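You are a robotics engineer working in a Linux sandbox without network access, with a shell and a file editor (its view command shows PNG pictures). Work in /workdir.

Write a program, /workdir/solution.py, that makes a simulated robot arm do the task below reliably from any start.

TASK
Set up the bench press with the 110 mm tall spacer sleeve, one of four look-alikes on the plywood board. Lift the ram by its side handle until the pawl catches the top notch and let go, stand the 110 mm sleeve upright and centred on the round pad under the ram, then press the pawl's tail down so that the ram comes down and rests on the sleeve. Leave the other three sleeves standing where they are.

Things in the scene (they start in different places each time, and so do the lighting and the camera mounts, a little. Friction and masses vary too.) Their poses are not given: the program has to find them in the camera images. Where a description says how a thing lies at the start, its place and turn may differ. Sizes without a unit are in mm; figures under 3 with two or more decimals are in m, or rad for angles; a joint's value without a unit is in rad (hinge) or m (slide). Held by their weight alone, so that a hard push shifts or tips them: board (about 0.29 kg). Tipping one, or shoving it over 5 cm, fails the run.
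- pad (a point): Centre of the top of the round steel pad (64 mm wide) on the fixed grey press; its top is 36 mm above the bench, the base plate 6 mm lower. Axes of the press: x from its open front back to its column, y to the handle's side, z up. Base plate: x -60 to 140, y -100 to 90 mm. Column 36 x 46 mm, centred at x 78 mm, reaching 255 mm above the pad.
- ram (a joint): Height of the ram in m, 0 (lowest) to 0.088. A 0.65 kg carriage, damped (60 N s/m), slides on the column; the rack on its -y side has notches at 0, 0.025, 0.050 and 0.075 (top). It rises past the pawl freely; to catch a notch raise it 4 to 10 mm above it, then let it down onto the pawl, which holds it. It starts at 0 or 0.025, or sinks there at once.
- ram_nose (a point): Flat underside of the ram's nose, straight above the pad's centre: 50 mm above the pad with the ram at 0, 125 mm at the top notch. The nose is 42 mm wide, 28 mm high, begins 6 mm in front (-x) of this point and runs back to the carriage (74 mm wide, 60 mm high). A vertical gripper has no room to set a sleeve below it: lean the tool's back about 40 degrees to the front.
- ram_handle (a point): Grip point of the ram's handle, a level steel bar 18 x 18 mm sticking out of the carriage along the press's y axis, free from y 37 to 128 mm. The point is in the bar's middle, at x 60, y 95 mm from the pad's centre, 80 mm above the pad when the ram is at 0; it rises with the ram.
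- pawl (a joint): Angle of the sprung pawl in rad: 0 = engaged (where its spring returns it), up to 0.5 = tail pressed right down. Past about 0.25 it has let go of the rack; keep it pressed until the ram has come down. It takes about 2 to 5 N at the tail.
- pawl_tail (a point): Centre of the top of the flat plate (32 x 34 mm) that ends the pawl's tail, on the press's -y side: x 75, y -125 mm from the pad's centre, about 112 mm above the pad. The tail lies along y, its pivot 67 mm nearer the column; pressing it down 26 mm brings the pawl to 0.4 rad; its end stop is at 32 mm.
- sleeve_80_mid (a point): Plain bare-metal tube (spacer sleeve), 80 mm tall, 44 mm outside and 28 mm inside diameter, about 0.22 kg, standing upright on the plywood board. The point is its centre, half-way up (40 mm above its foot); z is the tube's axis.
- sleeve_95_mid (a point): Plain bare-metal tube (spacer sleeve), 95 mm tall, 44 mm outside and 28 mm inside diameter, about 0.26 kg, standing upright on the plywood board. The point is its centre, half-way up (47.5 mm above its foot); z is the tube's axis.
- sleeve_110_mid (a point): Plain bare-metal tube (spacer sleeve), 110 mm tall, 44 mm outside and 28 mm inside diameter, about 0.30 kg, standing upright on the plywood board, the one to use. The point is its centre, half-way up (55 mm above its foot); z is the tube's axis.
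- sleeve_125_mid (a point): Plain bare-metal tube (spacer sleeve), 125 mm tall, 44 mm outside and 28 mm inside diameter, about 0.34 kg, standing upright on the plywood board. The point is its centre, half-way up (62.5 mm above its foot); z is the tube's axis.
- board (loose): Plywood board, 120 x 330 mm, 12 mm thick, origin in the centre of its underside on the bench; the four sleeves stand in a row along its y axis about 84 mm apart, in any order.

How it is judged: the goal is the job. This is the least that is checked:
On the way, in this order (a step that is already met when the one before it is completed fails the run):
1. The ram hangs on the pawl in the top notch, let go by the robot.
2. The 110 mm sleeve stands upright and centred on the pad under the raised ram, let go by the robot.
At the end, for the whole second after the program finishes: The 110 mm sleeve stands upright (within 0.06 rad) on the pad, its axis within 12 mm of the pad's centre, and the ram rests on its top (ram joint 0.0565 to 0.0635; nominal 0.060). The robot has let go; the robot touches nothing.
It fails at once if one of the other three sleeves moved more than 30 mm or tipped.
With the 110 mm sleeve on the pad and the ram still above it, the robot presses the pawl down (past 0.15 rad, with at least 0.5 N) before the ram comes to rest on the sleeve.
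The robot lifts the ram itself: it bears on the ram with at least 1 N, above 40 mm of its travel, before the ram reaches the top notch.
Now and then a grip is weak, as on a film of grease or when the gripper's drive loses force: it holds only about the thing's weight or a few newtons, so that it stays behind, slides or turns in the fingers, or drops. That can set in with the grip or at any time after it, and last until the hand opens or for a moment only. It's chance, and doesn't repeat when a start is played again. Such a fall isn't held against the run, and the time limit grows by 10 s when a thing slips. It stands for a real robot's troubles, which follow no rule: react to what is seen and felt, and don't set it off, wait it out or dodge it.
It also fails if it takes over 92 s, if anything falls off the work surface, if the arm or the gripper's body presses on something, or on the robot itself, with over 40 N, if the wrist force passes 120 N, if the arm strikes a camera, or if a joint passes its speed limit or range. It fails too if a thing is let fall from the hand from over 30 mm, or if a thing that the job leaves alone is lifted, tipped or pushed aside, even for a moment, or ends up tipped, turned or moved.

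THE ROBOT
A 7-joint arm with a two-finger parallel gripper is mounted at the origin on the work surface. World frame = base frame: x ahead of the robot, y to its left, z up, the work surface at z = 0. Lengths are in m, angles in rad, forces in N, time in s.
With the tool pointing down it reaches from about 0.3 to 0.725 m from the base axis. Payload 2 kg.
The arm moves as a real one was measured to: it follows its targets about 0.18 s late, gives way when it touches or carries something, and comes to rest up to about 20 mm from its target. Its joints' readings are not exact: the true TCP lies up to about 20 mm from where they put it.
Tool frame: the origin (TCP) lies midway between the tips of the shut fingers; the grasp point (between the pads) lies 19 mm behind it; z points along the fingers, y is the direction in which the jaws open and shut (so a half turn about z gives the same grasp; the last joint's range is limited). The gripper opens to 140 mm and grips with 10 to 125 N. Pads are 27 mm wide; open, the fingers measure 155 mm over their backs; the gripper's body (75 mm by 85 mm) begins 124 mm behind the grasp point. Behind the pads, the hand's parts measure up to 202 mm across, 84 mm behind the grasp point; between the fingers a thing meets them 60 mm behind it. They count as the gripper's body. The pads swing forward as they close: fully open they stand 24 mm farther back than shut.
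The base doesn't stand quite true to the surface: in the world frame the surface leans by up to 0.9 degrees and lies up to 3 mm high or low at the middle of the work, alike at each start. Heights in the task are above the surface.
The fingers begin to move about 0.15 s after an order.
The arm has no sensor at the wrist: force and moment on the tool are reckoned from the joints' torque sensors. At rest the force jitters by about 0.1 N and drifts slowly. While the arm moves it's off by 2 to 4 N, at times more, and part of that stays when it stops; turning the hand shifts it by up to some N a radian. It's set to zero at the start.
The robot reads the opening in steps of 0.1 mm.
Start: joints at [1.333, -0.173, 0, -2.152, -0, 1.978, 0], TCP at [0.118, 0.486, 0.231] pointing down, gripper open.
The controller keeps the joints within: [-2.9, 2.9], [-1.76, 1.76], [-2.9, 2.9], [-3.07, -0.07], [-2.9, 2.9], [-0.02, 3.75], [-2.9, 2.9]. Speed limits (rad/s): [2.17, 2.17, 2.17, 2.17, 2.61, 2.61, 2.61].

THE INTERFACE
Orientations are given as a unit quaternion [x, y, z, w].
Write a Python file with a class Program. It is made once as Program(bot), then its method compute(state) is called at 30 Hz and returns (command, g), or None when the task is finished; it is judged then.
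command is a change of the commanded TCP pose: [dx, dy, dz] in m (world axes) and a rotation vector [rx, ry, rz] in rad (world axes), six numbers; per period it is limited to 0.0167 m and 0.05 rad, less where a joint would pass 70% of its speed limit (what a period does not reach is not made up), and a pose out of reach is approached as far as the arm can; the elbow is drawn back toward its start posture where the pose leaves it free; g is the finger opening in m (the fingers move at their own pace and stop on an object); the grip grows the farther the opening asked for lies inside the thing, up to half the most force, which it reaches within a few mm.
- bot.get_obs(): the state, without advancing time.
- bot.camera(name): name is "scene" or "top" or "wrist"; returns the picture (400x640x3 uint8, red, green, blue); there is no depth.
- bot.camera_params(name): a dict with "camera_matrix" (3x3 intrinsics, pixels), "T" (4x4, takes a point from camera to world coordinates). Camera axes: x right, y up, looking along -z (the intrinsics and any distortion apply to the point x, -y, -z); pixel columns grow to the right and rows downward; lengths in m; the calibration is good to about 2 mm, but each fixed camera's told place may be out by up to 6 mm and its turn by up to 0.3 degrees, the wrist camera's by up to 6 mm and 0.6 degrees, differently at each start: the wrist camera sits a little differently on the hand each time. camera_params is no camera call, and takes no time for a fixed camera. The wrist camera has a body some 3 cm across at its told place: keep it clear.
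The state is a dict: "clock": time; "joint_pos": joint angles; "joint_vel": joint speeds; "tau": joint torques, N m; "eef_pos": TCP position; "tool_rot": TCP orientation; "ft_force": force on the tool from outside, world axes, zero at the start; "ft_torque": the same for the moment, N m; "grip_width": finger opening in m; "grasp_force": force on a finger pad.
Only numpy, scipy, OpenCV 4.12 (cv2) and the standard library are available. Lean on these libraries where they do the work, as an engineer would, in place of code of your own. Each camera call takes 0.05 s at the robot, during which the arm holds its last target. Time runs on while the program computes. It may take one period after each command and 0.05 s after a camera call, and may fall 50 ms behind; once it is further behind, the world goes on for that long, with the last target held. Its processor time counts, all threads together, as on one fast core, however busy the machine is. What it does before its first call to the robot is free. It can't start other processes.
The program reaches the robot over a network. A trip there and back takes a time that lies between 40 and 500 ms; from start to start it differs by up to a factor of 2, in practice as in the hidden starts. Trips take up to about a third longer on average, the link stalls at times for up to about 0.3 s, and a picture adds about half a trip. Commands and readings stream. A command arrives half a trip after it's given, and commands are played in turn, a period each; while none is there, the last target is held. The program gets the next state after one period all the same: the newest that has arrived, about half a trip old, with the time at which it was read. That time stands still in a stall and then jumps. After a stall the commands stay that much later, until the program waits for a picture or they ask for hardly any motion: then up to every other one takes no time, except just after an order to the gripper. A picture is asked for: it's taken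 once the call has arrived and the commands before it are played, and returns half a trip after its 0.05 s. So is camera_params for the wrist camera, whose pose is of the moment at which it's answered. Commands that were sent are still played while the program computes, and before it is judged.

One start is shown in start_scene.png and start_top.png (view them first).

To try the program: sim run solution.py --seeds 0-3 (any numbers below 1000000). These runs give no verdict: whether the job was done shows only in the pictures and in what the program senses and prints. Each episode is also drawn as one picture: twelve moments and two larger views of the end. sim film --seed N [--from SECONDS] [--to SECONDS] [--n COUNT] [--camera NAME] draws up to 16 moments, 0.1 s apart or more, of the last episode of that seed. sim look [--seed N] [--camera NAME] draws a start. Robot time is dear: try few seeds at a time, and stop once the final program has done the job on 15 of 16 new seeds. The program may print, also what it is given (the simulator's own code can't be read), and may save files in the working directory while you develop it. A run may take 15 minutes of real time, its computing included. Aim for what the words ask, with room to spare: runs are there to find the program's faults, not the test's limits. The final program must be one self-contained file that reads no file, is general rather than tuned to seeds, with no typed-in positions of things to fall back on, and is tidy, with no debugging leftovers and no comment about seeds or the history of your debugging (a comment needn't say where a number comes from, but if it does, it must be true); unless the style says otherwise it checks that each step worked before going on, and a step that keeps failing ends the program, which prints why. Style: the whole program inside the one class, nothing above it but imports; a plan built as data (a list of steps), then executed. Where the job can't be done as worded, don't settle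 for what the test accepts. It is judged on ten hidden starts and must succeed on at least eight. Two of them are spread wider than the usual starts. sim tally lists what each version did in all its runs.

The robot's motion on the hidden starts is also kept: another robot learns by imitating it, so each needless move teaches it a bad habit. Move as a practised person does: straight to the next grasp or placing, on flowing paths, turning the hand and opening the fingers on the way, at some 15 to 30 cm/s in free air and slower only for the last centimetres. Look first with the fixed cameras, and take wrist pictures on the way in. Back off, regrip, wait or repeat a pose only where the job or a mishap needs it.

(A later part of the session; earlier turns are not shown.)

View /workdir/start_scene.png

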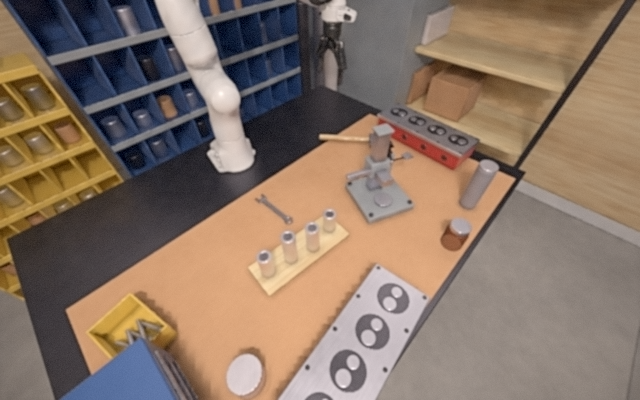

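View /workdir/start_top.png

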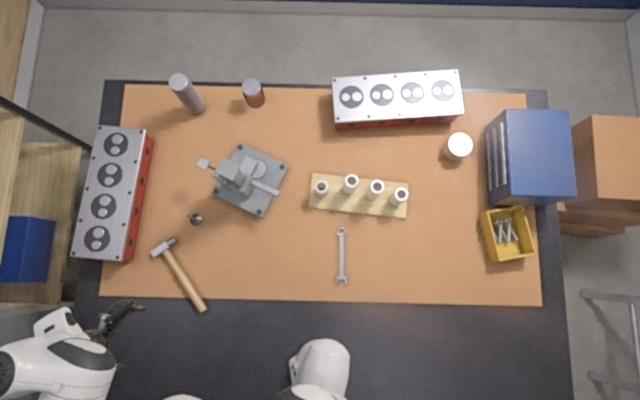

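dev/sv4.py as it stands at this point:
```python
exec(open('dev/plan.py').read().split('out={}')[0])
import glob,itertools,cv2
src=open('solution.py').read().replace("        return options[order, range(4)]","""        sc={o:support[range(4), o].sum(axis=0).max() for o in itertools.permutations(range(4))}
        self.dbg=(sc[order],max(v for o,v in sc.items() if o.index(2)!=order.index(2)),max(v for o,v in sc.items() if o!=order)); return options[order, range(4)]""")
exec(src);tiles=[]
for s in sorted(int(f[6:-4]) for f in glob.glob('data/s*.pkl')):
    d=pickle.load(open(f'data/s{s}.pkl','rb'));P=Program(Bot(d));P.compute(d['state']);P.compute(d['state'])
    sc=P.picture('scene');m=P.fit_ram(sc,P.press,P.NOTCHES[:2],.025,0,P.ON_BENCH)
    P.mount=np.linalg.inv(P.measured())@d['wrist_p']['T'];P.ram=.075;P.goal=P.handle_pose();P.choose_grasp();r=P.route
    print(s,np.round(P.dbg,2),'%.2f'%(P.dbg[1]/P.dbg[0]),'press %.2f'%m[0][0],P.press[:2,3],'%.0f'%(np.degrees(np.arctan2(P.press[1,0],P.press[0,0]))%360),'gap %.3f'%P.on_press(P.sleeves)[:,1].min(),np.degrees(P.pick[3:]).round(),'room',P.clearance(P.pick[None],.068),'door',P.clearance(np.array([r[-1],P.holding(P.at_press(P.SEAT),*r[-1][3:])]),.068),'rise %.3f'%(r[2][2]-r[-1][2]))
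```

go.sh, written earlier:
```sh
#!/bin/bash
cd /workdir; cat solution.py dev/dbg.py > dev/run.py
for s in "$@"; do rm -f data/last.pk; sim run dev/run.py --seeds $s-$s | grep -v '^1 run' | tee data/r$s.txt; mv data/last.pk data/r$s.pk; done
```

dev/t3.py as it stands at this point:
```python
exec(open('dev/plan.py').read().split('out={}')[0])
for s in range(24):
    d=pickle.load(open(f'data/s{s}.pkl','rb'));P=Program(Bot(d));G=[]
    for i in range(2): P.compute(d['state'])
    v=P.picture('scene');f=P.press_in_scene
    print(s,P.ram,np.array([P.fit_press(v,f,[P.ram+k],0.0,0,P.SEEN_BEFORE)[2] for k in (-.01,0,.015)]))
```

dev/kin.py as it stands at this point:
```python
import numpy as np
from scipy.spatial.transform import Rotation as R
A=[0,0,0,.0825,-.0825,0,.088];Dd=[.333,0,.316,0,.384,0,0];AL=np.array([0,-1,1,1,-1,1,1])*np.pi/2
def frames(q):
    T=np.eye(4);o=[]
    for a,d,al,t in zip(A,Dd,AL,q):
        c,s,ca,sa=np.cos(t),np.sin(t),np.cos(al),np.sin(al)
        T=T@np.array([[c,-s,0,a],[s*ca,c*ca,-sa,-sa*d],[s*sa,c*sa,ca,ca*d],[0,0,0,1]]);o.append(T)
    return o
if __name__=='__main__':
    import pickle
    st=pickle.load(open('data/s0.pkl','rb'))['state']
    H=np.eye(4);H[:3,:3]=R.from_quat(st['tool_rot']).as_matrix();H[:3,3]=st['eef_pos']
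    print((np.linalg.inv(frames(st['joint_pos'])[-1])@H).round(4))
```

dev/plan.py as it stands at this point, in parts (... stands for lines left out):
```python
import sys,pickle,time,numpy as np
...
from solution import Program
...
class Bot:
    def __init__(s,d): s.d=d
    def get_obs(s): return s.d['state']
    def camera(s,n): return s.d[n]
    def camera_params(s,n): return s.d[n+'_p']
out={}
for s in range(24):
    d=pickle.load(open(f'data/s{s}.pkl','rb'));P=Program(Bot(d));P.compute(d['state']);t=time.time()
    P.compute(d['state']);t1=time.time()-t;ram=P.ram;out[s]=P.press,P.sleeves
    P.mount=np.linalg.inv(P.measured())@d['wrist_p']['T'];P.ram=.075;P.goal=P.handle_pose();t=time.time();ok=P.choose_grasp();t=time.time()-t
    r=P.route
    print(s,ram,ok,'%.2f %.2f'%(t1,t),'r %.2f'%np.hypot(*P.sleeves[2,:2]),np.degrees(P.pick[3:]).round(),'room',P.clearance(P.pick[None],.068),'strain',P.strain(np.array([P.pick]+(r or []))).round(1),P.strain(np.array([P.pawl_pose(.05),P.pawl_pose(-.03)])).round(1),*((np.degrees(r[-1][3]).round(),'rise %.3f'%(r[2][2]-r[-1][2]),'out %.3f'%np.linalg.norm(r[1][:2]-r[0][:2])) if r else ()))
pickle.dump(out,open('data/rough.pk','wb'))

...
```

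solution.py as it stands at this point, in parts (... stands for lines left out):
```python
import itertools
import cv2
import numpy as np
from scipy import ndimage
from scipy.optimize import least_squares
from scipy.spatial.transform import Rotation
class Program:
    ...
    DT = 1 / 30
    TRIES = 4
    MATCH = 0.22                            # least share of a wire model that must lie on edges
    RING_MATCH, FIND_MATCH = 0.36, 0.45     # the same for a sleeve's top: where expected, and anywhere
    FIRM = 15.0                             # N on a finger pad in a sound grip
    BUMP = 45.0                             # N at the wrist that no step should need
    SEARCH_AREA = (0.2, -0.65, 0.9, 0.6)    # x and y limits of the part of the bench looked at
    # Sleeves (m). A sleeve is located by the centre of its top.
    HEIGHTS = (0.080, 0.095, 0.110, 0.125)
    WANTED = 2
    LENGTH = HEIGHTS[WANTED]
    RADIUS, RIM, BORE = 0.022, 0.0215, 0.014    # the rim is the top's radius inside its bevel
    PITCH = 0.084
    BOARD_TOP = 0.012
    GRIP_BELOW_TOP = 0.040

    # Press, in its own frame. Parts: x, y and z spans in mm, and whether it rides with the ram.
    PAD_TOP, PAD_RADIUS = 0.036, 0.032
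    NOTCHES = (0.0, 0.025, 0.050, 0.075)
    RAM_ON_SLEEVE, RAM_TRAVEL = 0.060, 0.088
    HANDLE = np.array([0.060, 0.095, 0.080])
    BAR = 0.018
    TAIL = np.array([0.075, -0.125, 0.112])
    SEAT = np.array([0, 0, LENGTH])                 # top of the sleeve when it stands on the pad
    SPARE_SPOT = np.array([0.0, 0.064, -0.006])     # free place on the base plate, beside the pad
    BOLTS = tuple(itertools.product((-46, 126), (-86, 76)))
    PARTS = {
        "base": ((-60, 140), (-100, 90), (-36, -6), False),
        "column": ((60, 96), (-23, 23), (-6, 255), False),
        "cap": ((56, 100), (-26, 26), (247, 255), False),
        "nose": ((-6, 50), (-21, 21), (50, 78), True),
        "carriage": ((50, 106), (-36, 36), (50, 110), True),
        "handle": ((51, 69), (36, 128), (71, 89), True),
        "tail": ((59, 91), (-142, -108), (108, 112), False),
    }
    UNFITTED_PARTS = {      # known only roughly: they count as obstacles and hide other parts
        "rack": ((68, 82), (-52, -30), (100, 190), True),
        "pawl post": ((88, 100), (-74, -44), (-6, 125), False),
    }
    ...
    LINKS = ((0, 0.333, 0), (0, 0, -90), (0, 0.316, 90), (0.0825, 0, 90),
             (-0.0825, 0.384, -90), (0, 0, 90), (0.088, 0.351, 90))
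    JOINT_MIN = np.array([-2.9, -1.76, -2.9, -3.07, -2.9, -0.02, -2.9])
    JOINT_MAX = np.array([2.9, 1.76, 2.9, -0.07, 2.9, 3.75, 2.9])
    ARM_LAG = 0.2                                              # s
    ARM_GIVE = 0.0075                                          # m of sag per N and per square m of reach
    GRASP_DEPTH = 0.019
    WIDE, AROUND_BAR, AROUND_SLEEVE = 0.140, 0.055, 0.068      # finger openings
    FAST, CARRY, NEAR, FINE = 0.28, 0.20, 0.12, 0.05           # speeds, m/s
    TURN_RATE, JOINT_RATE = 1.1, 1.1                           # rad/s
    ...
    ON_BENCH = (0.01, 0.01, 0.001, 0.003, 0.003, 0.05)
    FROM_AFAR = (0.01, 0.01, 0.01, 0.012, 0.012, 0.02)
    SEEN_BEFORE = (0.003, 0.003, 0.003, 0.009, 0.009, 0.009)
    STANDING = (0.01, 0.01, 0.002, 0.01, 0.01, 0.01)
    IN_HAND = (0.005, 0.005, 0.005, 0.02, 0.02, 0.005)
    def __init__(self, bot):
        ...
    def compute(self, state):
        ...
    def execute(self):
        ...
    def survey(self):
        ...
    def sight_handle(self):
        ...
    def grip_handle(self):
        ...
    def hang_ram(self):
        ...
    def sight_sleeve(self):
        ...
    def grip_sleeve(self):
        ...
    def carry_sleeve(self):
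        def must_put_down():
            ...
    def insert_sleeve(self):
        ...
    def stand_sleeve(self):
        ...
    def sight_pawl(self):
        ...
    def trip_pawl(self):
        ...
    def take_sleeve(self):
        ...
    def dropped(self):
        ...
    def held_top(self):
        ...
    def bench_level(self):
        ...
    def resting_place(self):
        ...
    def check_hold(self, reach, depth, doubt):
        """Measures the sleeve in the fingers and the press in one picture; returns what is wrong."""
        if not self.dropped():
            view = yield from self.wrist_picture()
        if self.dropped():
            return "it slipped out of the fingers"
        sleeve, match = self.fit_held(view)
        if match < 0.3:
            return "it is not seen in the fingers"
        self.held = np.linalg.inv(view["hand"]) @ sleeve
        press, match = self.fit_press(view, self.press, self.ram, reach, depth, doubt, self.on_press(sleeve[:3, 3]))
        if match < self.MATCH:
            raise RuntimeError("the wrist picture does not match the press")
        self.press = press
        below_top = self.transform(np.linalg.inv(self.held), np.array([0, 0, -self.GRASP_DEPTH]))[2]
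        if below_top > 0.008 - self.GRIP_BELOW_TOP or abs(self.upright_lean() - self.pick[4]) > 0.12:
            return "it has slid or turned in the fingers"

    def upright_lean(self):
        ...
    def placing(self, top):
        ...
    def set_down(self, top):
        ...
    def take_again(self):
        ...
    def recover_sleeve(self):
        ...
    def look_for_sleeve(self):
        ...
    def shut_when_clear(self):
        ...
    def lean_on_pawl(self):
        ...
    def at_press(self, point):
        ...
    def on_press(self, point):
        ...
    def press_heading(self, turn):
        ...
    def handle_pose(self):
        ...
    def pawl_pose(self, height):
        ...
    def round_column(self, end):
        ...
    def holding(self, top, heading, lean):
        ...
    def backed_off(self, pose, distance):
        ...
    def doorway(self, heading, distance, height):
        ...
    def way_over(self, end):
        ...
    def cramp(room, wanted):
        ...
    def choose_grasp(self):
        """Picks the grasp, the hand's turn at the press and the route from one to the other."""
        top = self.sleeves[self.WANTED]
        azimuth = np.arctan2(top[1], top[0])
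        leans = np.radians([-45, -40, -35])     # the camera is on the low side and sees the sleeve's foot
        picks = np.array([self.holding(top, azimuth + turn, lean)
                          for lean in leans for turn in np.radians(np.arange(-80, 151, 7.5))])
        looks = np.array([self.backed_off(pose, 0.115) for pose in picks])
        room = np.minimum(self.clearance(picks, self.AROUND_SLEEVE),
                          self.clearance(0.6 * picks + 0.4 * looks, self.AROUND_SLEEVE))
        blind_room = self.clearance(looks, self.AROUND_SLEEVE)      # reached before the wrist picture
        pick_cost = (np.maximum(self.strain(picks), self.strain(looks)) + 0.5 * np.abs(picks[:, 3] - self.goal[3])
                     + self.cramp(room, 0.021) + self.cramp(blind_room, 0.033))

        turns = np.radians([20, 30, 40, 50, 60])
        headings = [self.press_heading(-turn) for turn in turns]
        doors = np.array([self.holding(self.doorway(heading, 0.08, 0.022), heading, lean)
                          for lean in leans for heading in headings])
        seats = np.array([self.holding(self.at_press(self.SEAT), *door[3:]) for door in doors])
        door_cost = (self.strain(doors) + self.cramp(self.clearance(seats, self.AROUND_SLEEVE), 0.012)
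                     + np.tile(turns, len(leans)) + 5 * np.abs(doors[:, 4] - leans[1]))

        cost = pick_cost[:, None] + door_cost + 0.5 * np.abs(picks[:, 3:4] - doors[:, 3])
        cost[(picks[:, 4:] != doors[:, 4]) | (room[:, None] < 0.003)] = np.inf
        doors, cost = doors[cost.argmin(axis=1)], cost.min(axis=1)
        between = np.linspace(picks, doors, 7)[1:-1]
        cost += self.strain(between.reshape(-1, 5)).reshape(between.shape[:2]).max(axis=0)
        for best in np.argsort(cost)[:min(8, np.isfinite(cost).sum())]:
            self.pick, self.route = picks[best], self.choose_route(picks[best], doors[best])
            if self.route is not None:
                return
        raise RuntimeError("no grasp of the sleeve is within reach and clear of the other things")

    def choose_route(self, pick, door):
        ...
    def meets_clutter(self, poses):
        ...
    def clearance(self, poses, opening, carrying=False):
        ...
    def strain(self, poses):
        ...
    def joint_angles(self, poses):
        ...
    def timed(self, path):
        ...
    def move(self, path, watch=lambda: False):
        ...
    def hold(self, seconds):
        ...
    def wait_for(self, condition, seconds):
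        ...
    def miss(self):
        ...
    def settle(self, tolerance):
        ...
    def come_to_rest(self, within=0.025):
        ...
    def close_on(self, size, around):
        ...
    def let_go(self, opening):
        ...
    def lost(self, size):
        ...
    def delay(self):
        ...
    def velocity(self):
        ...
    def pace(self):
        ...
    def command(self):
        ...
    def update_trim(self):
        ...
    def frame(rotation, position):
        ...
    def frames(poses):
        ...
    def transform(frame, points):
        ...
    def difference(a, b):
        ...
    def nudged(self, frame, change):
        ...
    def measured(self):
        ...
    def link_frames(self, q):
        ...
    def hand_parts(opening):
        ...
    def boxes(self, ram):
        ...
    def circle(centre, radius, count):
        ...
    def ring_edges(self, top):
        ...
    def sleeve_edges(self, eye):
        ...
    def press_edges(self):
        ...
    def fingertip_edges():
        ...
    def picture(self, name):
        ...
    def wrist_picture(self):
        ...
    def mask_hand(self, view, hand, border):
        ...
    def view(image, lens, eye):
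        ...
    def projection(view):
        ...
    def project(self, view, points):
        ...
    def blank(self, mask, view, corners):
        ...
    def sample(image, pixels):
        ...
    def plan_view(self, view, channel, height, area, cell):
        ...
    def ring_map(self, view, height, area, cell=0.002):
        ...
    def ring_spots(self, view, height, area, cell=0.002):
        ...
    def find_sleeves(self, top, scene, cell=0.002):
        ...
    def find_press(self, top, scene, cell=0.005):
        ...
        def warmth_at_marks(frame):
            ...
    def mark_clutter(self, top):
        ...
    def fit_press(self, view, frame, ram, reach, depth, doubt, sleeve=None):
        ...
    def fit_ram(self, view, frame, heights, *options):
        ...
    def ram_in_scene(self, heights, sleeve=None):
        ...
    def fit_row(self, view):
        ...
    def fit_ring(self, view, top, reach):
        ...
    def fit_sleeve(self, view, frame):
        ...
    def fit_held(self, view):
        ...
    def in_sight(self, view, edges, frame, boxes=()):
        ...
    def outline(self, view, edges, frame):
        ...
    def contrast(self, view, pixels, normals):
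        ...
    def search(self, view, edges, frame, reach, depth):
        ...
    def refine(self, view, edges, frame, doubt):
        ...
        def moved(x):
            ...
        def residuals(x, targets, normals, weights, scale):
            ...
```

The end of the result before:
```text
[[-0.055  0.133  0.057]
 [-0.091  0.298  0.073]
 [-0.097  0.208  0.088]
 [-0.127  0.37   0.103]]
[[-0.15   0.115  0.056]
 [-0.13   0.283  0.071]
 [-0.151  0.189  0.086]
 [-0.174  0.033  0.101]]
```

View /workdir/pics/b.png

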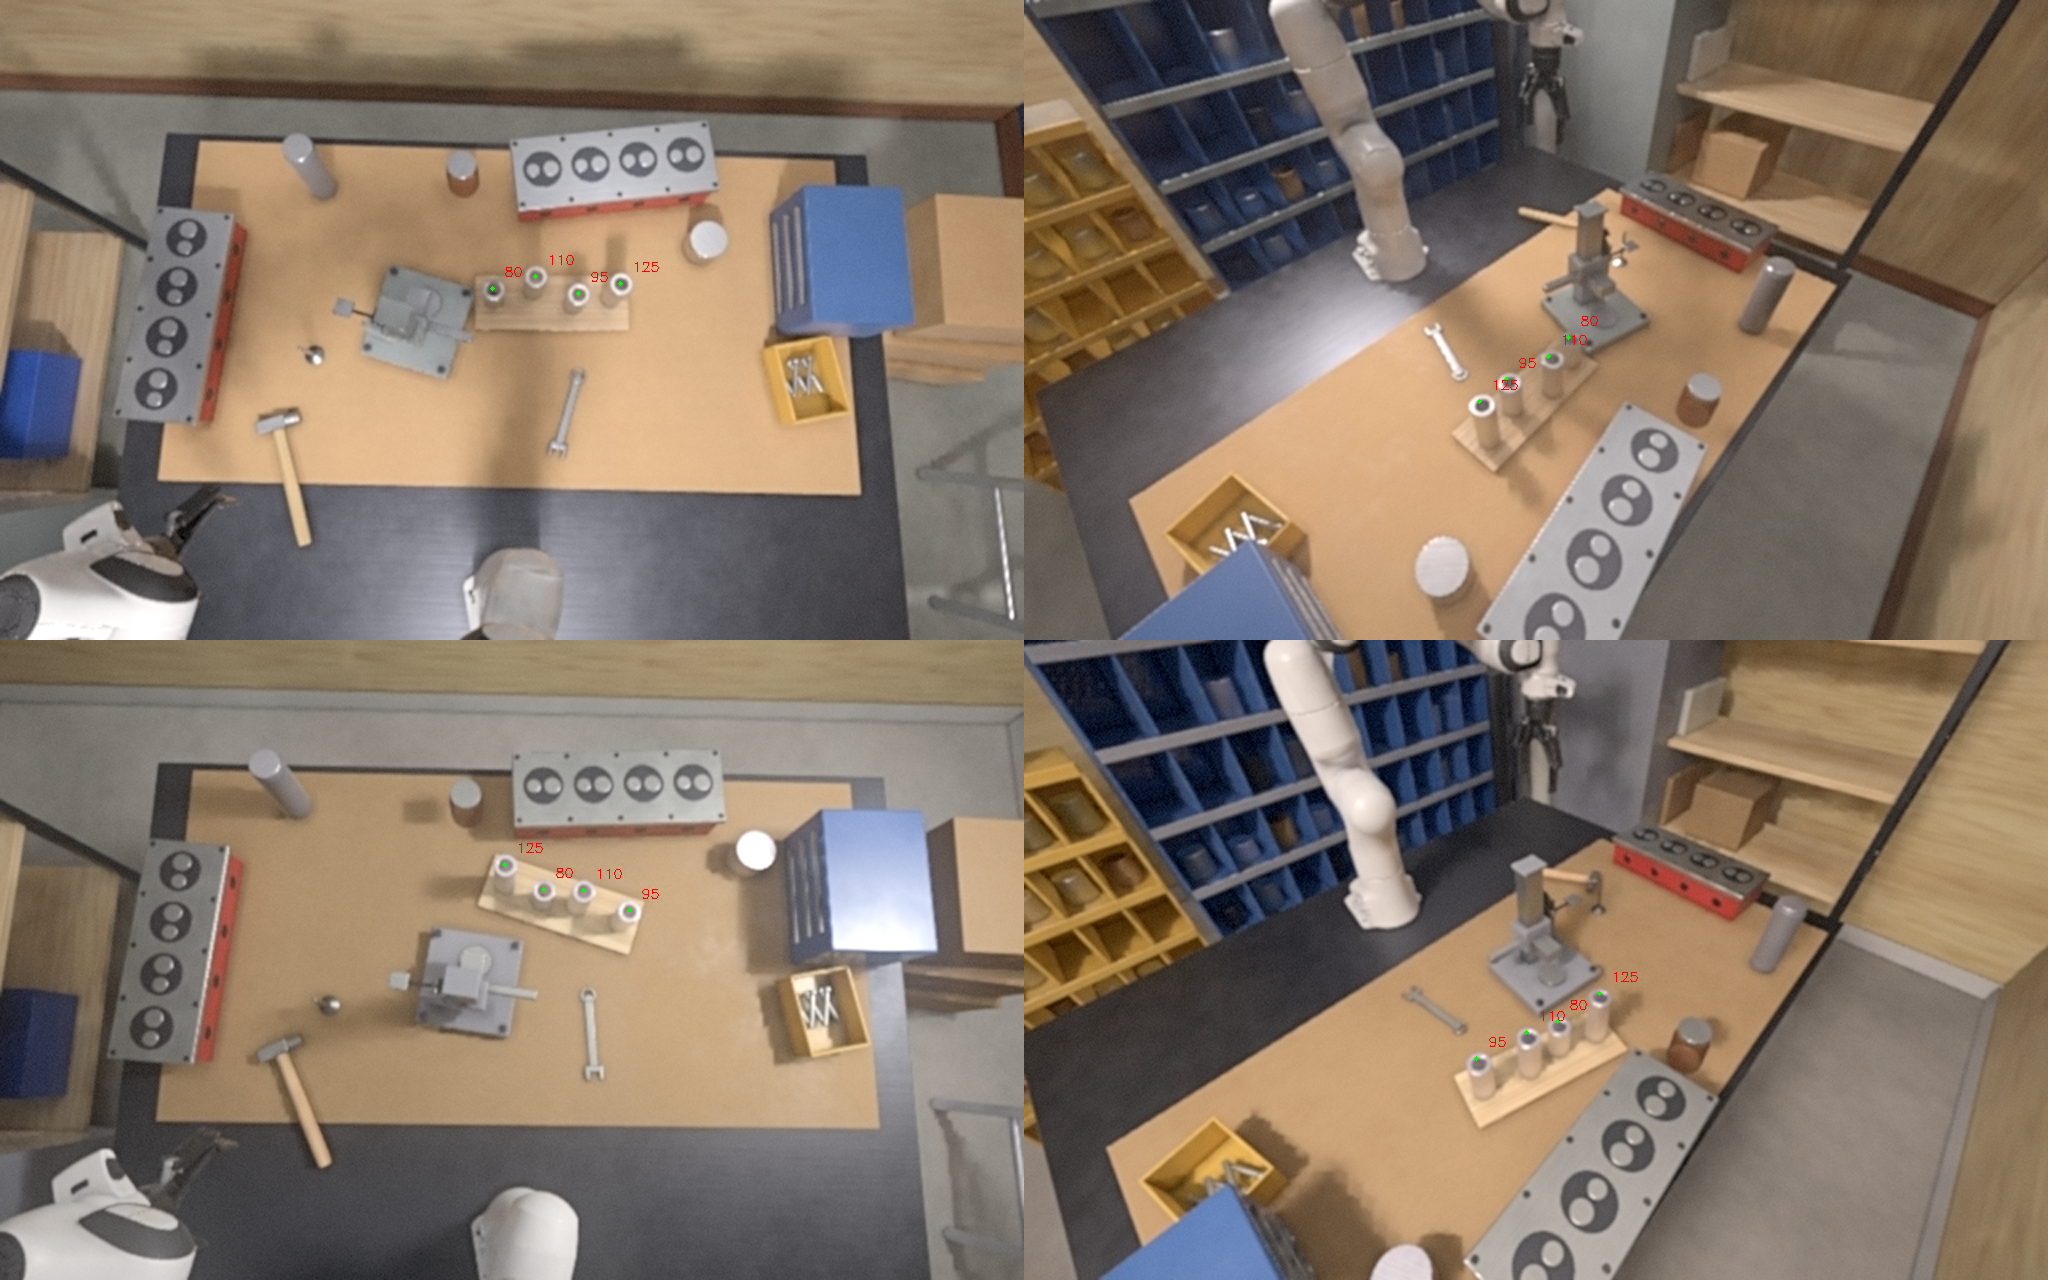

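```bash
cd /workdir && cat > dev/t3.py <<'E'
exec(open('dev/plan.py').read().split('out={}')[0])
from scipy.spatial.transform import Rotation
d=pickle.load(open(f'data/s0.pkl','rb'));P=Program(Bot(d));P.compute(d['state']);P.compute(d['state'])
P.mount=np.linalg.inv(P.measured())@d['wrist_p']['T'];P.overview['free'][:]=1
rng=np.random.default_rng(1);bad=0;n=0;W=[];boxes=P.boxes
def so(poses,o):
    P.boxes=lambda r:[];c=P.clearance(poses,o).min();P.boxes=boxes;return c
while n<300:
    pad=np.array([rng.uniform(.46,.65),rng.uniform(-.02,.3),.036]);yaw=np.radians(rng.uniform(143,180))
    if np.hypot(*pad[:2])>.68: continue
    P.press=P.frame(Rotation.from_euler('z',yaw).as_matrix(),pad)
    c=np.array([rng.uniform(.42,.69),rng.uniform(-.3,-.03)]);a=np.radians(rng.uniform(-35,35));u=np.array([-np.sin(a),np.cos(a)]);v=np.array([u[1],-u[0]])
    xy=c+np.outer(rng.permutation(4)-1.5,u)*.084+np.outer(rng.uniform(-.02,.02,4),v)+np.outer(rng.uniform(-.006,.006,4),u)
    P.sleeves=np.c_[xy,.012+np.array(P.HEIGHTS)];r=np.hypot(*xy.T)
    g=np.array([c+i*u+j*v for i in np.linspace(-.165,.165,23) for j in np.linspace(-.06,.06,9)]);l=P.on_press(np.c_[g,0*g[:,0]])
    gap=np.maximum(abs(l[:,0]-.04)-.1,abs(l[:,1]+.005)-.095).min()
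    if r[2]>.72 or r.min()<.33 or not .003<gap<.08: continue
    n+=1;P.ram=0;c0=so(P.handle_pose()[None],.1);P.ram=.075;P.goal=P.handle_pose();st='grasp'
    try:
        t=time.time();P.choose_grasp();st='over';w=P.way_over(P.backed_off(P.pick,.115));tr=P.timed(w);t=time.time()-t
        c1=P.clearance(tr[12::3],.068).min();s1=P.strain(tr[::3]).max();P.goal=P.pick;c2=P.clearance(np.linspace(P.pick,w[-1][0],6),.068).min();st='carry'
        tr=P.timed([(P.route[0],.12)]+[(p,.2) for p in P.route[1:]]);c3=P.clearance(tr[::2],.044,True).min();s3=P.strain(tr[::3]).max()
        h,le=P.route[-1][3:];c4=so(np.array([P.holding(P.doorway(h,o,z),h,le) for o,z in ((.08,.022),(.05,.008),(.025,.008),(0,0))]),.05)
        P.goal=P.holding(P.at_press(P.SEAT),h,le);st='pawl';look=P.pawl_pose(.05);tr=P.timed(P.round_column(look)+[(look,.28)]);s4=P.strain(tr[::3]).max();c5=so(tr[::2],.068)
        W.append((c0,c1,c2,c3,c4,c5,-s1,-s3,-s4,-t))
        if min(c0,c1-.008,c2,c3,c4-.004,c5-.004)<.006 or max(s1,s3,s4)>5: print(n,pad[:2],np.degrees(yaw).round(),P.on_press(P.sleeves[2])[:2],np.degrees(P.pick[3:]).round(),np.array(W[-1]))
    except RuntimeError as e: bad+=1;print(n,'BAD',st,pad,np.degrees(yaw).round(),(P.on_press(P.sleeves)[:,:2]*1000).round().tolist(),np.degrees(a).round())
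print(bad,np.percentile(W,[0,5,50],axis=0))
E
python3 dev/t3.py
```

```text
30 [0.624 0.255] 175.0 [0.14 0.18] [ 95. -35.] [ 0.115  0.02   0.01   0.005  0.136  0.15  -0.    -0.    -0.473 -0.086]
73 [0.65  0.029] 176.0 [0.158 0.243] [ 99. -35.] [ 0.064  0.021  0.01   0.009  0.174  0.17  -0.19  -5.511 -5.427 -0.163]
143 [0.609 0.119] 164.0 [-0.152  0.253] [ 19. -40.] [ 0.089  0.021  0.006  0.007  0.058  0.088 -0.    -0.004 -0.    -0.07 ]
177 [0.545 0.14 ] 168.0 [-0.029  0.277] [ 63. -35.] [ 0.075  0.021  0.01   0.006  0.063  0.085 -0.    -0.002 -0.    -0.101]
183 [0.482 0.172] 148.0 [-0.139  0.156] [104. -35.] [ 0.175  0.019  0.01   0.005  0.089  0.111 -0.    -0.025 -0.    -0.069]
214 [0.62  0.003] 154.0 [0.063 0.246] [100. -35.] [ 0.039  0.021  0.01   0.006  0.107  0.105 -0.343 -0.688 -0.    -0.067]
256 [0.598 0.245] 169.0 [0.026 0.283] [ 82. -35.] [ 0.064  0.021  0.01   0.003  0.057  0.079 -0.    -0.    -0.    -0.066]
263 [0.641 0.017] 166.0 [0.223 0.204] [ 66. -35.] [ 0.13   0.022  0.011  0.006  0.167  0.181 -0.    -0.057 -0.157 -0.118]
273 [0.647 0.138] 179.0 [0.097 0.246] [104. -35.] [ 0.062  0.021  0.01   0.005  0.143  0.143 -0.    -1.492 -2.84  -0.067]
289 [0.609 0.117] 145.0 [-0.065  0.212] [ 75. -40.] [ 0.03   0.022  0.022  0.019  0.009  0.026 -0.    -0.027 -0.    -0.078]
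0 [[ 0.015  0.017  0.006  0.003  0.009  0.026 -2.016 -5.511 -5.427 -0.203]
 [ 0.037  0.02   0.01   0.007  0.022  0.043 -0.151 -0.776 -0.501 -0.113]
 [ 0.097  0.022  0.019  0.018  0.063  0.082 -0.    -0.012 -0.    -0.072]]
```

```bash
cd /workdir && cat > dev/t4.py <<'E'
exec(open('dev/plan.py').read().split('out={}')[0])
for s in (14,15,18,206,208,219,220,223,224,202,204,3):
    d=pickle.load(open(f'data/s{s}.pkl','rb'));P=Program(Bot(d));P.compute(d['state']);P.compute(d['state'])
    P.mount=np.linalg.inv(P.measured())@d['wrist_p']['T'];P.ram=.075;P.goal=P.handle_pose();P.choose_grasp()
    F=P.frames(P.pick);import itertools
    blend = np.array([[(a * b * c) for a in (u, 1 - u) for b in (v, 1 - v) for c in (w, 1 - w)] for u in (0, 1) for v in np.linspace(0, 1, 6) for w in (0, 1)])
    parts=[P.mount[:3, 3] + np.array(list(itertools.product((-0.018, 0.018), repeat=3))),*(blend@P.hand_parts(.068))]
    G=np.array([[np.maximum(np.linalg.norm(P.transform(F,p)[:,:2]-t[:2],axis=1)-.022,P.transform(F,p)[:,2]-t[2]).min() for t in P.sleeves[[0,1,3]]] for p in parts])
    print(s,np.degrees(P.pick[3:]).round(),np.unravel_index(G.argmin(),G.shape),(G.min(1)*1000).round(),(P.transform(np.linalg.inv(F),P.sleeves[3])*1000).round())
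E
python3 dev/t4.py; sim tally | tail -9; grep -h -A1 "carry the" data/r*.txt | grep -o "sleeve d \[[^]]*\]"
```

```text
14 [113. -35.] (np.int64(3), np.int64(2)) [70. 34. 27. 10. 31. 31. 23. 10. 30. 37.] [ -36.    2. -112.]
15 [ 76. -35.] (np.int64(3), np.int64(2)) [65. 29. 18. 10. 20. 47. 41. 23. 43. 37.] [ -41.  -16. -115.]
18 [ 80. -35.] (np.int64(3), np.int64(2)) [70. 31. 24. 10. 30. 31. 24. 10. 30. 37.] [ -35.   -0. -111.]
206 [ 88. -35.] (np.int64(3), np.int64(2)) [70. 22. 16.  9. 26. 29. 24. 10. 33. 37.] [ -29.   -5. -106.]
208 [ 76. -35.] (np.int64(3), np.int64(2)) [70. 26. 17. 10. 22. 41. 35. 17. 41. 37.] [ -37.  -12. -112.]
219 [  5. -40.] (np.int64(1), np.int64(1)) [146.  10.  28.  32.  34.  23.  11.  22.  15.  58.] [ 36.  87. -61.]
220 [ 69. -35.] (np.int64(3), np.int64(2)) [67. 28. 18. 10. 22. 43. 37. 19. 42. 37.] [ -39.  -13. -114.]
223 [ 28. -40.] (np.int64(6), np.int64(2)) [147.  93.  99.  94. 117.  17.  10.  19.  15.  58.] [ 38.  81. -59.]
224 [100. -35.] (np.int64(5), np.int64(1)) [49. 43. 42. 35. 55. 10. 11. 11. 19. 67.] [-160.   40. -198.]
202 [102. -40.] (np.int64(5), np.int64(0)) [34. 36. 35. 36. 50. 15. 22. 22. 30. 36.] [ -84.   20. -161.]
204 [ 60. -40.] (np.int64(1), np.int64(0)) [187.  16.  45.  47.  52.  85. 105. 104. 123.  96.] [ 119. -126.    9.]
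3 [ 15. -40.] (np.int64(1), np.int64(0)) [144.  17.  58.  56.  63.  36.  17.  31.  18.  60.] [ 29. 101. -66.]
version 13, dev/run.py: 1 runs, on seeds 12; peak wrist force 16 N, highest fall 0 mm, largest shift of a thing to be left alone 0 mm
version 14, dev/run.py: 1 runs, on seeds 13; peak wrist force 16 N, highest fall 6 mm, largest shift of a thing to be left alone 0 mm
version 15, dev/run.py: 1 runs, on seeds 16; peak wrist force 17 N, highest fall 14 mm, largest shift of a thing to be left alone 0 mm
version 16, dev/run.py: 1 runs, on seeds 17; peak wrist force 16 N, highest fall 0 mm, largest shift of a thing to be left alone 0 mm
version 17, dev/run.py: 1 runs, on seeds 18; peak wrist force 16 N, highest fall 0 mm, largest shift of a thing to be left alone 0 mm
version 18, dev/run.py: 1 runs, on seeds 19; peak wrist force 16 N, highest fall 0 mm, largest shift of a thing to be left alone 0 mm
version 19, solution.py: 4 runs, on seeds 100-103; peak wrist force 16 N, highest fall 23 mm, largest shift of a thing to be left alone 4 mm
version 20, dev/run.py: 1 runs, on seeds 101; peak wrist force 16 N, highest fall 0 mm, largest shift of a thing to be left alone 0 mm
The program as it stands hasn't run.
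sleeve d [ 0.1 -2.5  4.8]
sleeve d [ -2.5   2.1 -11.7]
sleeve d [-0.9 -0.5  4.7]
sleeve d [ 0.6 -3.   5.5]
sleeve d [  4.5 -10.4  11.7]
sleeve d [ 4.1 -4.2  9.1]
sleeve d [-0.6  1.6  2. ]
sleeve d [-0.9  1.9  2. ]
sleeve d [-0.5  0.2  4.2]
sleeve d [ 0.8 -2.3  4. ]
sleeve d [-4.   3.9 -2.9]
sleeve d [ 0.5 -1.6  6. ]
sleeve d [ 0.8 -2.4  4.1]
sleeve d [-1.   2.1  4.7]
sleeve d [-2.8  3.7 -0.4]
sleeve d [ 0.7 -1.3  0.4]
sleeve d [-0.4 -2.5  4.9]
sleeve d [ 1.2 -6.   7.1]
sleeve d [ 2.4 -4.9  6.2]
sleeve d [ 1.  -2.2  5.8]
```

```bash
cd /workdir && python3 - <<'E'
s=open('solution.py').read()
def rep(a,b):
    global s
    assert s.count(a)==1,a
    s=s.replace(a,b)
rep("    GRIP_BELOW_TOP = 0.040\n","    GRIP_BELOW_TOP = 0.036\n    LEAST_BELOW_TOP = 0.029     # with a higher grip the hand comes too near the ram's nose\n")
rep('''        below_top = self.transform(np.linalg.inv(self.held), np.array([0, 0, -self.GRASP_DEPTH]))[2]
        if below_top > 0.008 - self.GRIP_BELOW_TOP or''','''        below_top = -self.transform(np.linalg.inv(self.held), np.array([0, 0, -self.GRASP_DEPTH]))[2]
        if below_top < self.LEAST_BELOW_TOP or''')
open('solution.py','w').write(s)
E
sim tally | sed -n 11,13p; python3 dev/t3.py;python3 dev/t.py | tail -12; python3 dev/sv4.py | cut -d' ' -f1,12- | awk 'NR%2' | cut -c1-120
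```

```text
version 18, dev/run.py: 1 runs, on seeds 19; peak wrist force 16 N, highest fall 0 mm, largest shift of a thing to be left alone 0 mm
version 19, solution.py: 4 runs, on seeds 100-103; peak wrist force 16 N, highest fall 23 mm, largest shift of a thing to be left alone 4 mm
version 20, dev/run.py: 1 runs, on seeds 101; peak wrist force 16 N, highest fall 0 mm, largest shift of a thing to be left alone 0 mm
30 [0.624 0.255] 175.0 [0.14 0.18] [ 95. -35.] [ 0.115  0.02   0.011  0.005  0.136  0.15  -0.    -0.    -0.484 -0.083]
73 [0.65  0.029] 176.0 [0.158 0.243] [ 99. -35.] [ 0.064  0.023  0.014  0.011  0.174  0.17  -0.176 -5.809 -5.833 -0.155]
183 [0.482 0.172] 148.0 [-0.139  0.156] [104. -35.] [ 0.175  0.019  0.011  0.005  0.093  0.112 -0.    -0.019 -0.    -0.064]
214 [0.62  0.003] 154.0 [0.063 0.246] [100. -35.] [ 0.039  0.024  0.012  0.006  0.107  0.105 -0.325 -0.66  -0.    -0.064]
256 [0.598 0.245] 169.0 [0.026 0.283] [ 82. -35.] [ 0.064  0.023  0.01   0.004  0.058  0.081 -0.    -0.    -0.    -0.07 ]
263 [0.641 0.017] 166.0 [0.223 0.204] [ 59. -35.] [ 0.13   0.022  0.015  0.005  0.167  0.181 -0.    -0.398 -0.176 -0.112]
273 [0.647 0.138] 179.0 [0.097 0.246] [104. -35.] [ 0.062  0.023  0.011  0.006  0.143  0.143 -0.    -1.564 -2.979 -0.067]
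276 [0.526 0.117] 169.0 [-0.145  0.224] [ 96. -35.] [ 0.068  0.023  0.009  0.004  0.05   0.082 -0.716 -0.001 -0.    -0.072]
0 [[ 0.015  0.018  0.007  0.004  0.011  0.028 -1.157 -5.809 -5.833 -0.208]
 [ 0.037  0.02   0.011  0.008  0.025  0.045 -0.108 -0.819 -0.548 -0.105]
 [ 0.097  0.023  0.02   0.019  0.065  0.083 -0.    -0.015 -0.    -0.069]]
52 [0.644 0.23  0.036] 157.0 [ 0.496 -0.114  0.122] [ 50. -40.] [ 0.023  0.019  0.016 -0.    -0.    -7.137 -0.064]
74 [0.523 0.079 0.036] 154.0 [ 0.402 -0.19   0.122] [ 82. -35.] [ 0.024  0.011  0.005 -0.008 -0.126 -0.    -0.068]
80 [0.626 0.223 0.036] 146.0 [ 0.518 -0.201  0.122] [ 71. -35.] [ 0.023  0.011  0.005 -0.    -0.    -3.373 -0.066]
82 [0.516 0.024 0.036] 165.0 [ 0.584 -0.26   0.122] [ 39. -35.] [ 0.022  0.01   0.004 -0.    -0.078 -0.008 -0.065]
161 [0.6   0.042 0.036] 173.0 [ 0.301 -0.153  0.122] [ 65. -40.] [ 0.022  0.017  0.007 -0.142 -0.439 -0.    -0.156]
174 [0.639 0.168 0.036] 162.0 [ 0.38  -0.131  0.122] [104. -35.] [ 0.024  0.009  0.003 -1.029 -1.482 -0.107 -0.067]
207 [0.606 0.265 0.036] 140.0 [ 0.363 -0.08   0.122] [ 73. -40.] [ 0.024  0.026  0.023 -0.174 -0.057 -5.21  -0.064]
257 [0.619 0.035 0.036] 185.0 [ 0.453 -0.215  0.122] [ 82. -35.] [ 0.022  0.03   0.02  -0.    -6.492 -3.464 -0.077]
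BAD pawl the way leads out of the arm's reach [0.647 0.232 0.036] 184.0 [ 0.571 -0.173  0.122] 12.0
2 [[ 0.021  0.007  0.003 -1.082 -6.492 -7.137 -0.199]
 [ 0.022  0.012  0.008 -0.206 -0.49  -1.989 -0.085]
 [ 0.023  0.019  0.019 -0.    -0.009 -0.    -0.067]]
0 0.233 [ 85. -40.] room [0.021] door [0.053 0.014] rise 0.000
2 gap 0.304 [100. -40.] room [0.021] door [0.053 0.014] rise 0.000
4 0.196 [ 68. -40.] room [0.025] door [0.049 0.016] rise 0.000
6 157 gap 0.205 [ 68. -40.] room [0.034] door [0.053 0.014] rise 0.000
8 0.245 [ 74. -40.] room [0.021] door [0.053 0.014] rise 0.000
10 0.339 [ 25. -40.] room [0.019] door [0.036 0.011] rise 0.000
12 gap 0.311 [ 79. -40.] room [0.025] door [0.049 0.016] rise 0.000
14 gap 0.202 [113. -35.] room [0.014] door [0.049 0.014] rise 0.000
16 gap 0.206 [ 24. -40.] room [0.017] door [0.048 0.012] rise 0.000
18 0.188 [ 80. -35.] room [0.014] door [0.043 0.015] rise 0.000
20 gap 0.213 [ 77. -40.] room [0.024] door [0.053 0.014] rise 0.000
22 0.322 [ 75. -40.] room [0.046] door [0.053 0.014] rise 0.000
103 0.209 [ 48. -35.] room [0.024] door [0.034 0.008] rise 0.055
201 0.222 [ 87. -40.] room [0.024] door [0.049 0.016] rise 0.000
203 0.136 [ 82. -40.] room [0.025] door [0.043 0.016] rise 0.000
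205 151 gap 0.315 [ 80. -40.] room [0.02] door [0.049 0.016] rise 0.000
207 gap 0.381 [ 66. -40.] room [0.044] door [0.049 0.016] rise 0.000
209 gap 0.400 [ 78. -40.] room [0.025] door [0.048 0.012] rise 0.000
211 gap 0.133 [ 81. -40.] room [0.021] door [0.026 0.014] rise 0.000
213 158 gap 0.247 [ 73. -40.] room [0.033] door [0.043 0.016] rise 0.000
215 0.280 [ 67. -40.] room [0.025] door [0.043 0.016] rise 0.000
217 165 gap 0.184 [ 80. -40.] room [0.023] door [0.036 0.011] rise 0.000
219 0.297 [ 95. -35.] room [0.014] door [0.034 0.008] rise 0.000
221 0.255 [ 66. -40.] room [0.027] door [0.053 0.014] rise 0.000
223 0.188 [118. -35.] room [0.014] door [0.049 0.014] rise 0.000
225 161 gap 0.292 [ 80. -40.] room [0.022] door [0.048 0.012] rise 0.000
227 0.224 [106. -35.] room [0.015] door [0.053 0.012] rise 0.000
229 0.282 [ 67. -40.] room [0.041] door [0.049 0.016] rise 0.000
```

```bash
cd /workdir && cat > dev/t5.py <<'E'
src=open('dev/t3.py').read().replace("        h,le=","""        if c3<.0055: print(np.array([P.pick]+P.route)[:,:3]-P.pick[:3],(P.clearance(tr[:40:2],.044,True)*1000).round(),(P.clearance(tr[:40:2],.044)*1000).round(),P.sleeves[:,:2]-P.sleeves[2,:2],sep='\\n')
        h,le=""")
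exec(src)
E
python3 dev/t5.py | head -70
```

```text
[[ 0.     0.     0.   ]
 [ 0.     0.     0.02 ]
 [ 0.09  -0.009  0.046]
 [ 0.191  0.034  0.046]
 [ 0.173  0.09   0.046]
 [ 0.173  0.09   0.046]]
[ 5.  5.  5.  5.  9. 14. 10. 10. 12. 16. 19. 23. 26. 25. 21. 24. 30. 33. 33. 28.]
[ 5.  5.  5.  5.  9. 14. 10. 10. 12. 16. 19. 23. 26. 29. 38. 35. 34. 33. 41. 44.]
[[-0.007 -0.247]
 [ 0.011 -0.163]
 [ 0.     0.   ]
 [ 0.011 -0.077]]
30 [0.624 0.255] 175.0 [0.14 0.18] [ 95. -35.] [ 0.115  0.02   0.011  0.005  0.136  0.15  -0.    -0.    -0.484 -0.088]
73 [0.65  0.029] 176.0 [0.158 0.243] [ 99. -35.] [ 0.064  0.023  0.014  0.011  0.174  0.17  -0.176 -5.809 -5.833 -0.159]
[[ 0.     0.     0.   ]
 [ 0.     0.     0.046]
 [ 0.     0.     0.046]
 [-0.001  0.067  0.046]
 [-0.001  0.134  0.046]
 [-0.001  0.134  0.046]]
[ 5.  5.  5.  5. 10. 15. 16. 18. 23. 27. 32. 39. 32. 28. 28. 28. 28. 28. 28. 28.]
[ 5.  5.  5.  5. 10. 15. 16. 18. 23. 27. 32. 41. 44. 54. 59. 64. 59. 52. 46. 43.]
[[ 0.059 -0.145]
 [ 0.064 -0.241]
 [ 0.     0.   ]
 [ 0.016 -0.074]]
183 [0.482 0.172] 148.0 [-0.139  0.156] [104. -35.] [ 0.175  0.019  0.011  0.005  0.093  0.112 -0.    -0.019 -0.    -0.063]
214 [0.62  0.003] 154.0 [0.063 0.246] [100. -35.] [ 0.039  0.024  0.012  0.006  0.107  0.105 -0.325 -0.66  -0.    -0.066]
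[[ 0.     0.     0.   ]
 [ 0.     0.     0.02 ]
 [ 0.089 -0.01   0.046]
 [ 0.094  0.093  0.046]
 [ 0.099  0.197  0.046]
 [ 0.099  0.197  0.046]]
[ 4.  4.  4.  4.  9. 10.  9. 10. 14. 17. 20. 26. 32. 38. 41. 34. 28. 24. 24. 26.]
[ 4.  4.  4.  4.  9. 10.  9. 10. 14. 17. 20. 26. 32. 38. 41. 34. 28. 24. 24. 26.]
[[-0.006 -0.16 ]
 [ 0.019  0.084]
 [ 0.     0.   ]
 [-0.015 -0.074]]
256 [0.598 0.245] 169.0 [0.026 0.283] [ 82. -35.] [ 0.064  0.023  0.01   0.004  0.058  0.081 -0.    -0.    -0.    -0.066]
[[ 0.     0.     0.   ]
 [ 0.     0.     0.02 ]
 [-0.086 -0.025  0.046]
 [ 0.033  0.003  0.046]
 [ 0.268  0.065  0.046]
 [ 0.268  0.065  0.046]]
[12. 12. 14. 18. 24. 30. 35. 39. 43. 53. 65. 69. 71. 70. 58. 58. 47. 36. 30. 26.]
[12. 12. 14. 18. 24. 30. 35. 39. 43. 53. 65. 69. 71. 70. 58. 58. 47. 36. 30. 26.]
[[ 0.098 -0.236]
 [ 0.051 -0.073]
 [ 0.     0.   ]
 [ 0.084 -0.149]]
263 [0.641 0.017] 166.0 [0.223 0.204] [ 59. -35.] [ 0.13   0.022  0.015  0.005  0.167  0.181 -0.    -0.398 -0.176 -0.114]
273 [0.647 0.138] 179.0 [0.097 0.246] [104. -35.] [ 0.062  0.023  0.011  0.006  0.143  0.143 -0.    -1.564 -2.979 -0.07 ]
[[ 0.     0.     0.   ]
 [ 0.     0.     0.02 ]
 [-0.085 -0.029  0.046]
 [-0.109  0.061  0.046]
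 [-0.077  0.171  0.046]
 [-0.077  0.171  0.046]]
[ 5.  5.  5.  4.  9. 11.  9. 10. 13. 17. 20. 23. 26. 32. 38. 40. 33. 30. 30. 26.]
[ 5.  5.  5.  4.  9. 11.  9. 10. 13. 17. 20. 23. 26. 32. 38. 40. 33. 30. 30. 26.]
[[ 0.053 -0.15 ]
 [-0.028  0.081]
 [ 0.     0.   ]
 [ 0.016 -0.078]]
276 [0.526 0.117] 169.0 [-0.145  0.224] [ 96. -35.] [ 0.068  0.023  0.009  0.004  0.05   0.082 -0.716 -0.001 -0.    -0.069]
0 [[ 0.015  0.018  0.007  0.004  0.011  0.028 -1.157 -5.809 -5.833 -0.209]
 [ 0.037  0.02   0.011  0.008  0.025  0.045 -0.108 -0.819 -0.548 -0.103]
```

```bash
cd /workdir && python3 - <<'E'
s=open('solution.py').read()
def rep(a,b):
    global s
    assert s.count(a)==1,a
    s=s.replace(a,b)
rep('''        room = np.minimum(self.clearance(picks, self.AROUND_SLEEVE),
                          self.clearance(0.6 * picks + 0.4 * looks, self.AROUND_SLEEVE))
''','''        room = np.min([self.clearance(0.6 * picks + 0.4 * looks, self.AROUND_SLEEVE),
                       self.clearance(picks, self.AROUND_SLEEVE), self.clearance(picks, 2 * self.RADIUS)], axis=0)
''')
open('solution.py','w').write(s)
E
python3 dev/t3.py; dev/go.sh 214 211 219
```

```text
30 [0.624 0.255] 175.0 [0.14 0.18] [ 95. -35.] [ 0.115  0.02   0.011  0.005  0.136  0.15  -0.    -0.    -0.484 -0.087]
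73 [0.65  0.029] 176.0 [0.158 0.243] [ 99. -35.] [ 0.064  0.023  0.014  0.011  0.174  0.17  -0.176 -5.809 -5.833 -0.154]
143 [0.609 0.119] 164.0 [-0.152  0.253] [ 19. -40.] [ 0.089  0.022  0.006  0.008  0.06   0.092 -0.    -0.001 -0.    -0.07 ]
183 [0.482 0.172] 148.0 [-0.139  0.156] [104. -35.] [ 0.175  0.019  0.011  0.005  0.093  0.112 -0.    -0.019 -0.    -0.067]
214 [0.62  0.003] 154.0 [0.063 0.246] [100. -35.] [ 0.039  0.024  0.012  0.006  0.107  0.105 -0.325 -0.66  -0.    -0.068]
256 [0.598 0.245] 169.0 [0.026 0.283] [ 82. -35.] [ 0.064  0.023  0.01   0.004  0.058  0.081 -0.    -0.    -0.    -0.068]
263 [0.641 0.017] 166.0 [0.223 0.204] [ 66. -35.] [ 0.13   0.022  0.012  0.005  0.167  0.181 -0.    -0.049 -0.176 -0.111]
273 [0.647 0.138] 179.0 [0.097 0.246] [104. -35.] [ 0.062  0.023  0.011  0.006  0.143  0.143 -0.    -1.564 -2.979 -0.067]
0 [[ 0.015  0.018  0.006  0.004  0.011  0.028 -1.979 -5.809 -5.833 -0.2  ]
 [ 0.037  0.02   0.012  0.009  0.025  0.045 -0.109 -0.784 -0.548 -0.106]
 [ 0.097  0.023  0.02   0.02   0.065  0.083 -0.    -0.015 -0.    -0.071]]
seed 214: ran (31.22 s, 1.42 s of it while the program computed)
  peaks (forces smoothed over 0.04 s; joint_speed as a share of its limit): {'wrist_N': 16.31, 'joint_speed': 0.54}
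  printed:
    0.0 survey the bench
       pic 0.11 moved 0.0   pic 0.12 moved 0.0   press d [ 2.1  4.7 -0.3] rot [ 0.  -0.2  2.1] ram 0.0 m [0.5, 0.49]
       press d [ 2.3  0.9 -5.8] rot [ 0.1 -0.   0.2] ram 0.0 m [0.45, 0.41]
    0.4 sight the handle
       pic 0.09 moved 2.8   press d [14.7 -5.1 -1.8] rot [ 0.8 -0.9 -1.1] ram 0.0 m [0.48, 0.43]
    4.5 grip the handle
    6.3 hang the ram on the top notch
       pic 0.19 moved 0.1   press d [-0.5  0.8  1.6] rot [-0.4 -0.2 -0. ] ram 0.075 m [0.29, 0.4, 0.47, 0.52]
    10.8 sight the sleeve
       pic 0.17 moved 2.4   ring d [ 0.2  0.  -0. ] [ 2.9 -7.6 -8. ] m 0.48 pick [ 82.2 -40. ]
    14.1 grip the sleeve
    16.7 carry the sleeve to the press
       pic 0.23 moved 1.8   sleeve d [-0.1  0.3  3.7] rot [-0.9  0.8 -0. ] onpress [-40.7  65.6 136.9] [-37.8  68.7  27. ] m [0.55]
       press d [-10.2  -1.6  -9.7] rot [0.1 1.8 0.4] m 0.42
    19.6 bring the sleeve under the ram
       pic 0.15 moved 0.8   sleeve d [-0.3  0.4 -0.2] rot [ 0.   0.2 -0. ] onpress [  1.7   1.6 118. ] [1.9 2.2 8. ] m [0.53]
       press d [ 2.2 -1.5  5. ] rot [-0.5 -0.3  0.3] m 0.43
    22.1 stand the sleeve on the pad
       pic 0.13 moved 0.6   press d [0.3 0.3 0.1] rot [-0.   0.1 -0.1] m 0.43
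       sleeve d [-4.6 -0.8  1.2] rot [ 0.2 -0.3 -0. ] onpress [  4.4   1.5 111.2] [3.9 0.9 1.2] m [0.49]
    23.5 sight the pawl
       pic 0.16 moved 0.9   press d [7.2 4.  7.9] rot [ 0.5 -1.2 -0.5] m 0.39
    26.7 trip the pawl
       pic 0.15 moved 1.1   press d [ 0.4 -1.5  0.7] rot [ 0.1 -0.1  0. ] ram 0.06 m [0.34, 0.38, 0.44, 0.41]
    Done: the ram rests on the 110 mm sleeve.
seed 214 drawn, picture: /workdir/pics/film_86_214.png
seed 211: ran (32.52 s, 1.58 s of it while the program computed)
  peaks (forces smoothed over 0.04 s; joint_speed as a share of its limit): {'wrist_N': 14.73, 'joint_speed': 0.48}
  printed:
    0.0 survey the bench
       pic 0.15 moved 0.0   pic 0.21 moved 0.0   press d [ 3.  -2.8 -1.1] rot [ 0.2  0.1 -0.6] ram 0.025 m [0.4, 0.43]
       press d [ 6.2 -0.3 -0.9] rot [-0.1 -0.   0.6] ram 0.025 m [0.39, 0.45]
    0.6 sight the handle
       pic 0.31 moved 2.1   press d [19.7 -1.3 -0.3] rot [ 1.  -1.5 -1.2] ram 0.025 m [0.32, 0.42]
    4.8 grip the handle
    6.8 hang the ram on the top notch
       pic 0.36 moved 0.4   press d [-1.2  0.7  3.4] rot [-0.4 -0.2 -0. ] ram 0.075 m [0.3, 0.32, 0.39, 0.46]
    10.3 sight the sleeve
       pic 0.29 moved 3.3   ring d [ 1.3  2.4 -1. ] [ 5.7 -4.3 -6.3] m 0.57 pick [ 73.7 -40. ]
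    13.9 grip the sleeve
    17.1 carry the sleeve to the press
       pic 0.21 moved 0.3   sleeve d [-2.8  2.7  2.3] rot [-0.9  0.3  0. ] onpress [-50.   56.5 129.9] [-48.1  59.8  20. ] m [0.62]
       press d [-10.6  -3.7  -8.7] rot [-0.7  0.9 -0.2] m 0.43
    20.0 bring the sleeve under the ram
       pic 0.18 moved 2.7   sleeve d [ 0.3 -0.1  0. ] rot [-0.5 -0.1 -0. ] onpress [ -1.7   3.6 118.9] [-0.4  4.   8.9] m [0.58]
       press d [ 0.6 -0.1  0.7] rot [-0.5  0.3 -0.2] m 0.36
    22.5 stand the sleeve on the pad
       pic 0.26 moved 0.7   press d [-0.   1.2  0.3] rot [-0.2  0.   0.4] m 0.37
       sleeve d [-3.9 -3.6  2.2] rot [ 0.3 -0.2  0. ] onpress [  2.6   4.6 112.2] [2.5 3.9 2.2] m [0.56]
    24.8 sight the pawl
       pic 0.21 moved 3.8   press d [ 7.9  3.1 10.9] rot [ 1.  -1.4 -0. ] m 0.39
    28.0 trip the pawl
       pic 0.19 moved 0.3   press d [-0.6  1.  -1.2] rot [-0. -0. -0.] ram 0.06 m [0.39, 0.42, 0.49, 0.42]
    Done: the ram rests on the 110 mm sleeve.
seed 211 drawn, picture: /workdir/pics/film_87_211.png
seed 219: ran (34.02 s, 1.48 s of it while the program computed)
  peaks (forces smoothed over 0.04 s; joint_speed as a share of its limit): {'wrist_N': 16.72, 'joint_speed': 0.46}
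  printed:
    0.0 survey the bench
       pic 0.18 moved 0.0   pic 0.23 moved 0.0   press d [-0.1  0.3 -1. ] rot [ 0.2 -0.1 -0.2] ram 0.0 m [0.48, 0.45]
       press d [ 4.1 -4.1  0.5] rot [-0.  -0.1 -0. ] ram 0.0 m [0.47, 0.4]
    0.7 sight the handle
       pic 0.32 moved 1.5   press d [ 18.7 -11.7   0.9] rot [ 0.4 -0.7 -0.8] ram 0.0 m [0.45, 0.39]
    5.1 grip the handle
    7.2 hang the ram on the top notch
       pic 0.25 moved 0.2   press d [-0.5  1.   2. ] rot [-0.3 -0.5 -0. ] ram 0.075 m [0.26, 0.34, 0.36, 0.4]
    10.7 sight the sleeve
       pic 0.28 moved 1.7   ring d [ 0.1  2.8 -2.2] [  0.  -17.5  -9.7] m 0.70 pick [ 95.5 -35. ]
    14.5 grip the sleeve
    17.1 carry the sleeve to the press
       pic 0.27 moved 1.6   sleeve d [-0.9  0.5  3.9] rot [-1.7  0.9 -0. ] onpress [-15.5  75.2 139.5] [-13.4  78.8  29.6] m [0.57]
       press d [-7.9 -3.7 -8.3] rot [ 0.4  1.3 -0.7] m 0.43
    21.1 bring the sleeve under the ram
       pic 0.25 moved 4.0   sleeve d [-1.   2.7 -1.8] rot [-0.3  0.1 -0. ] onpress [  0.6  -2.9 114.5] [0.  1.  4.6] m [0.51]
       press d [1.4 0.3 3.2] rot [-0.2 -0.2  0.3] m 0.44
    23.7 stand the sleeve on the pad
       pic 0.34 moved 1.3   press d [-0.6  0.6  0.6] rot [-0.2 -0.2  0.1] m 0.46
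       sleeve d [-2.4 -1.9  0.2] rot [ 0.4 -0.   0. ] onpress [  2.2   2.1 110.2] [2.2 1.4 0.2] m [0.53]
    25.8 sight the pawl
       pic 0.26 moved 2.2   press d [6.3 2.9 9.4] rot [ 0.1 -1.5 -0.1] m 0.47
    29.3 trip the pawl
       pic 0.26 moved 0.6   press d [ 0.4 -0.9 -1. ] rot [ 0. -0. -0.] ram 0.06 m [0.37, 0.39, 0.46, 0.41]
    Done: the ram rests on the 110 mm sleeve.
seed 219 drawn, picture: /workdir/pics/film_88_219.png
```

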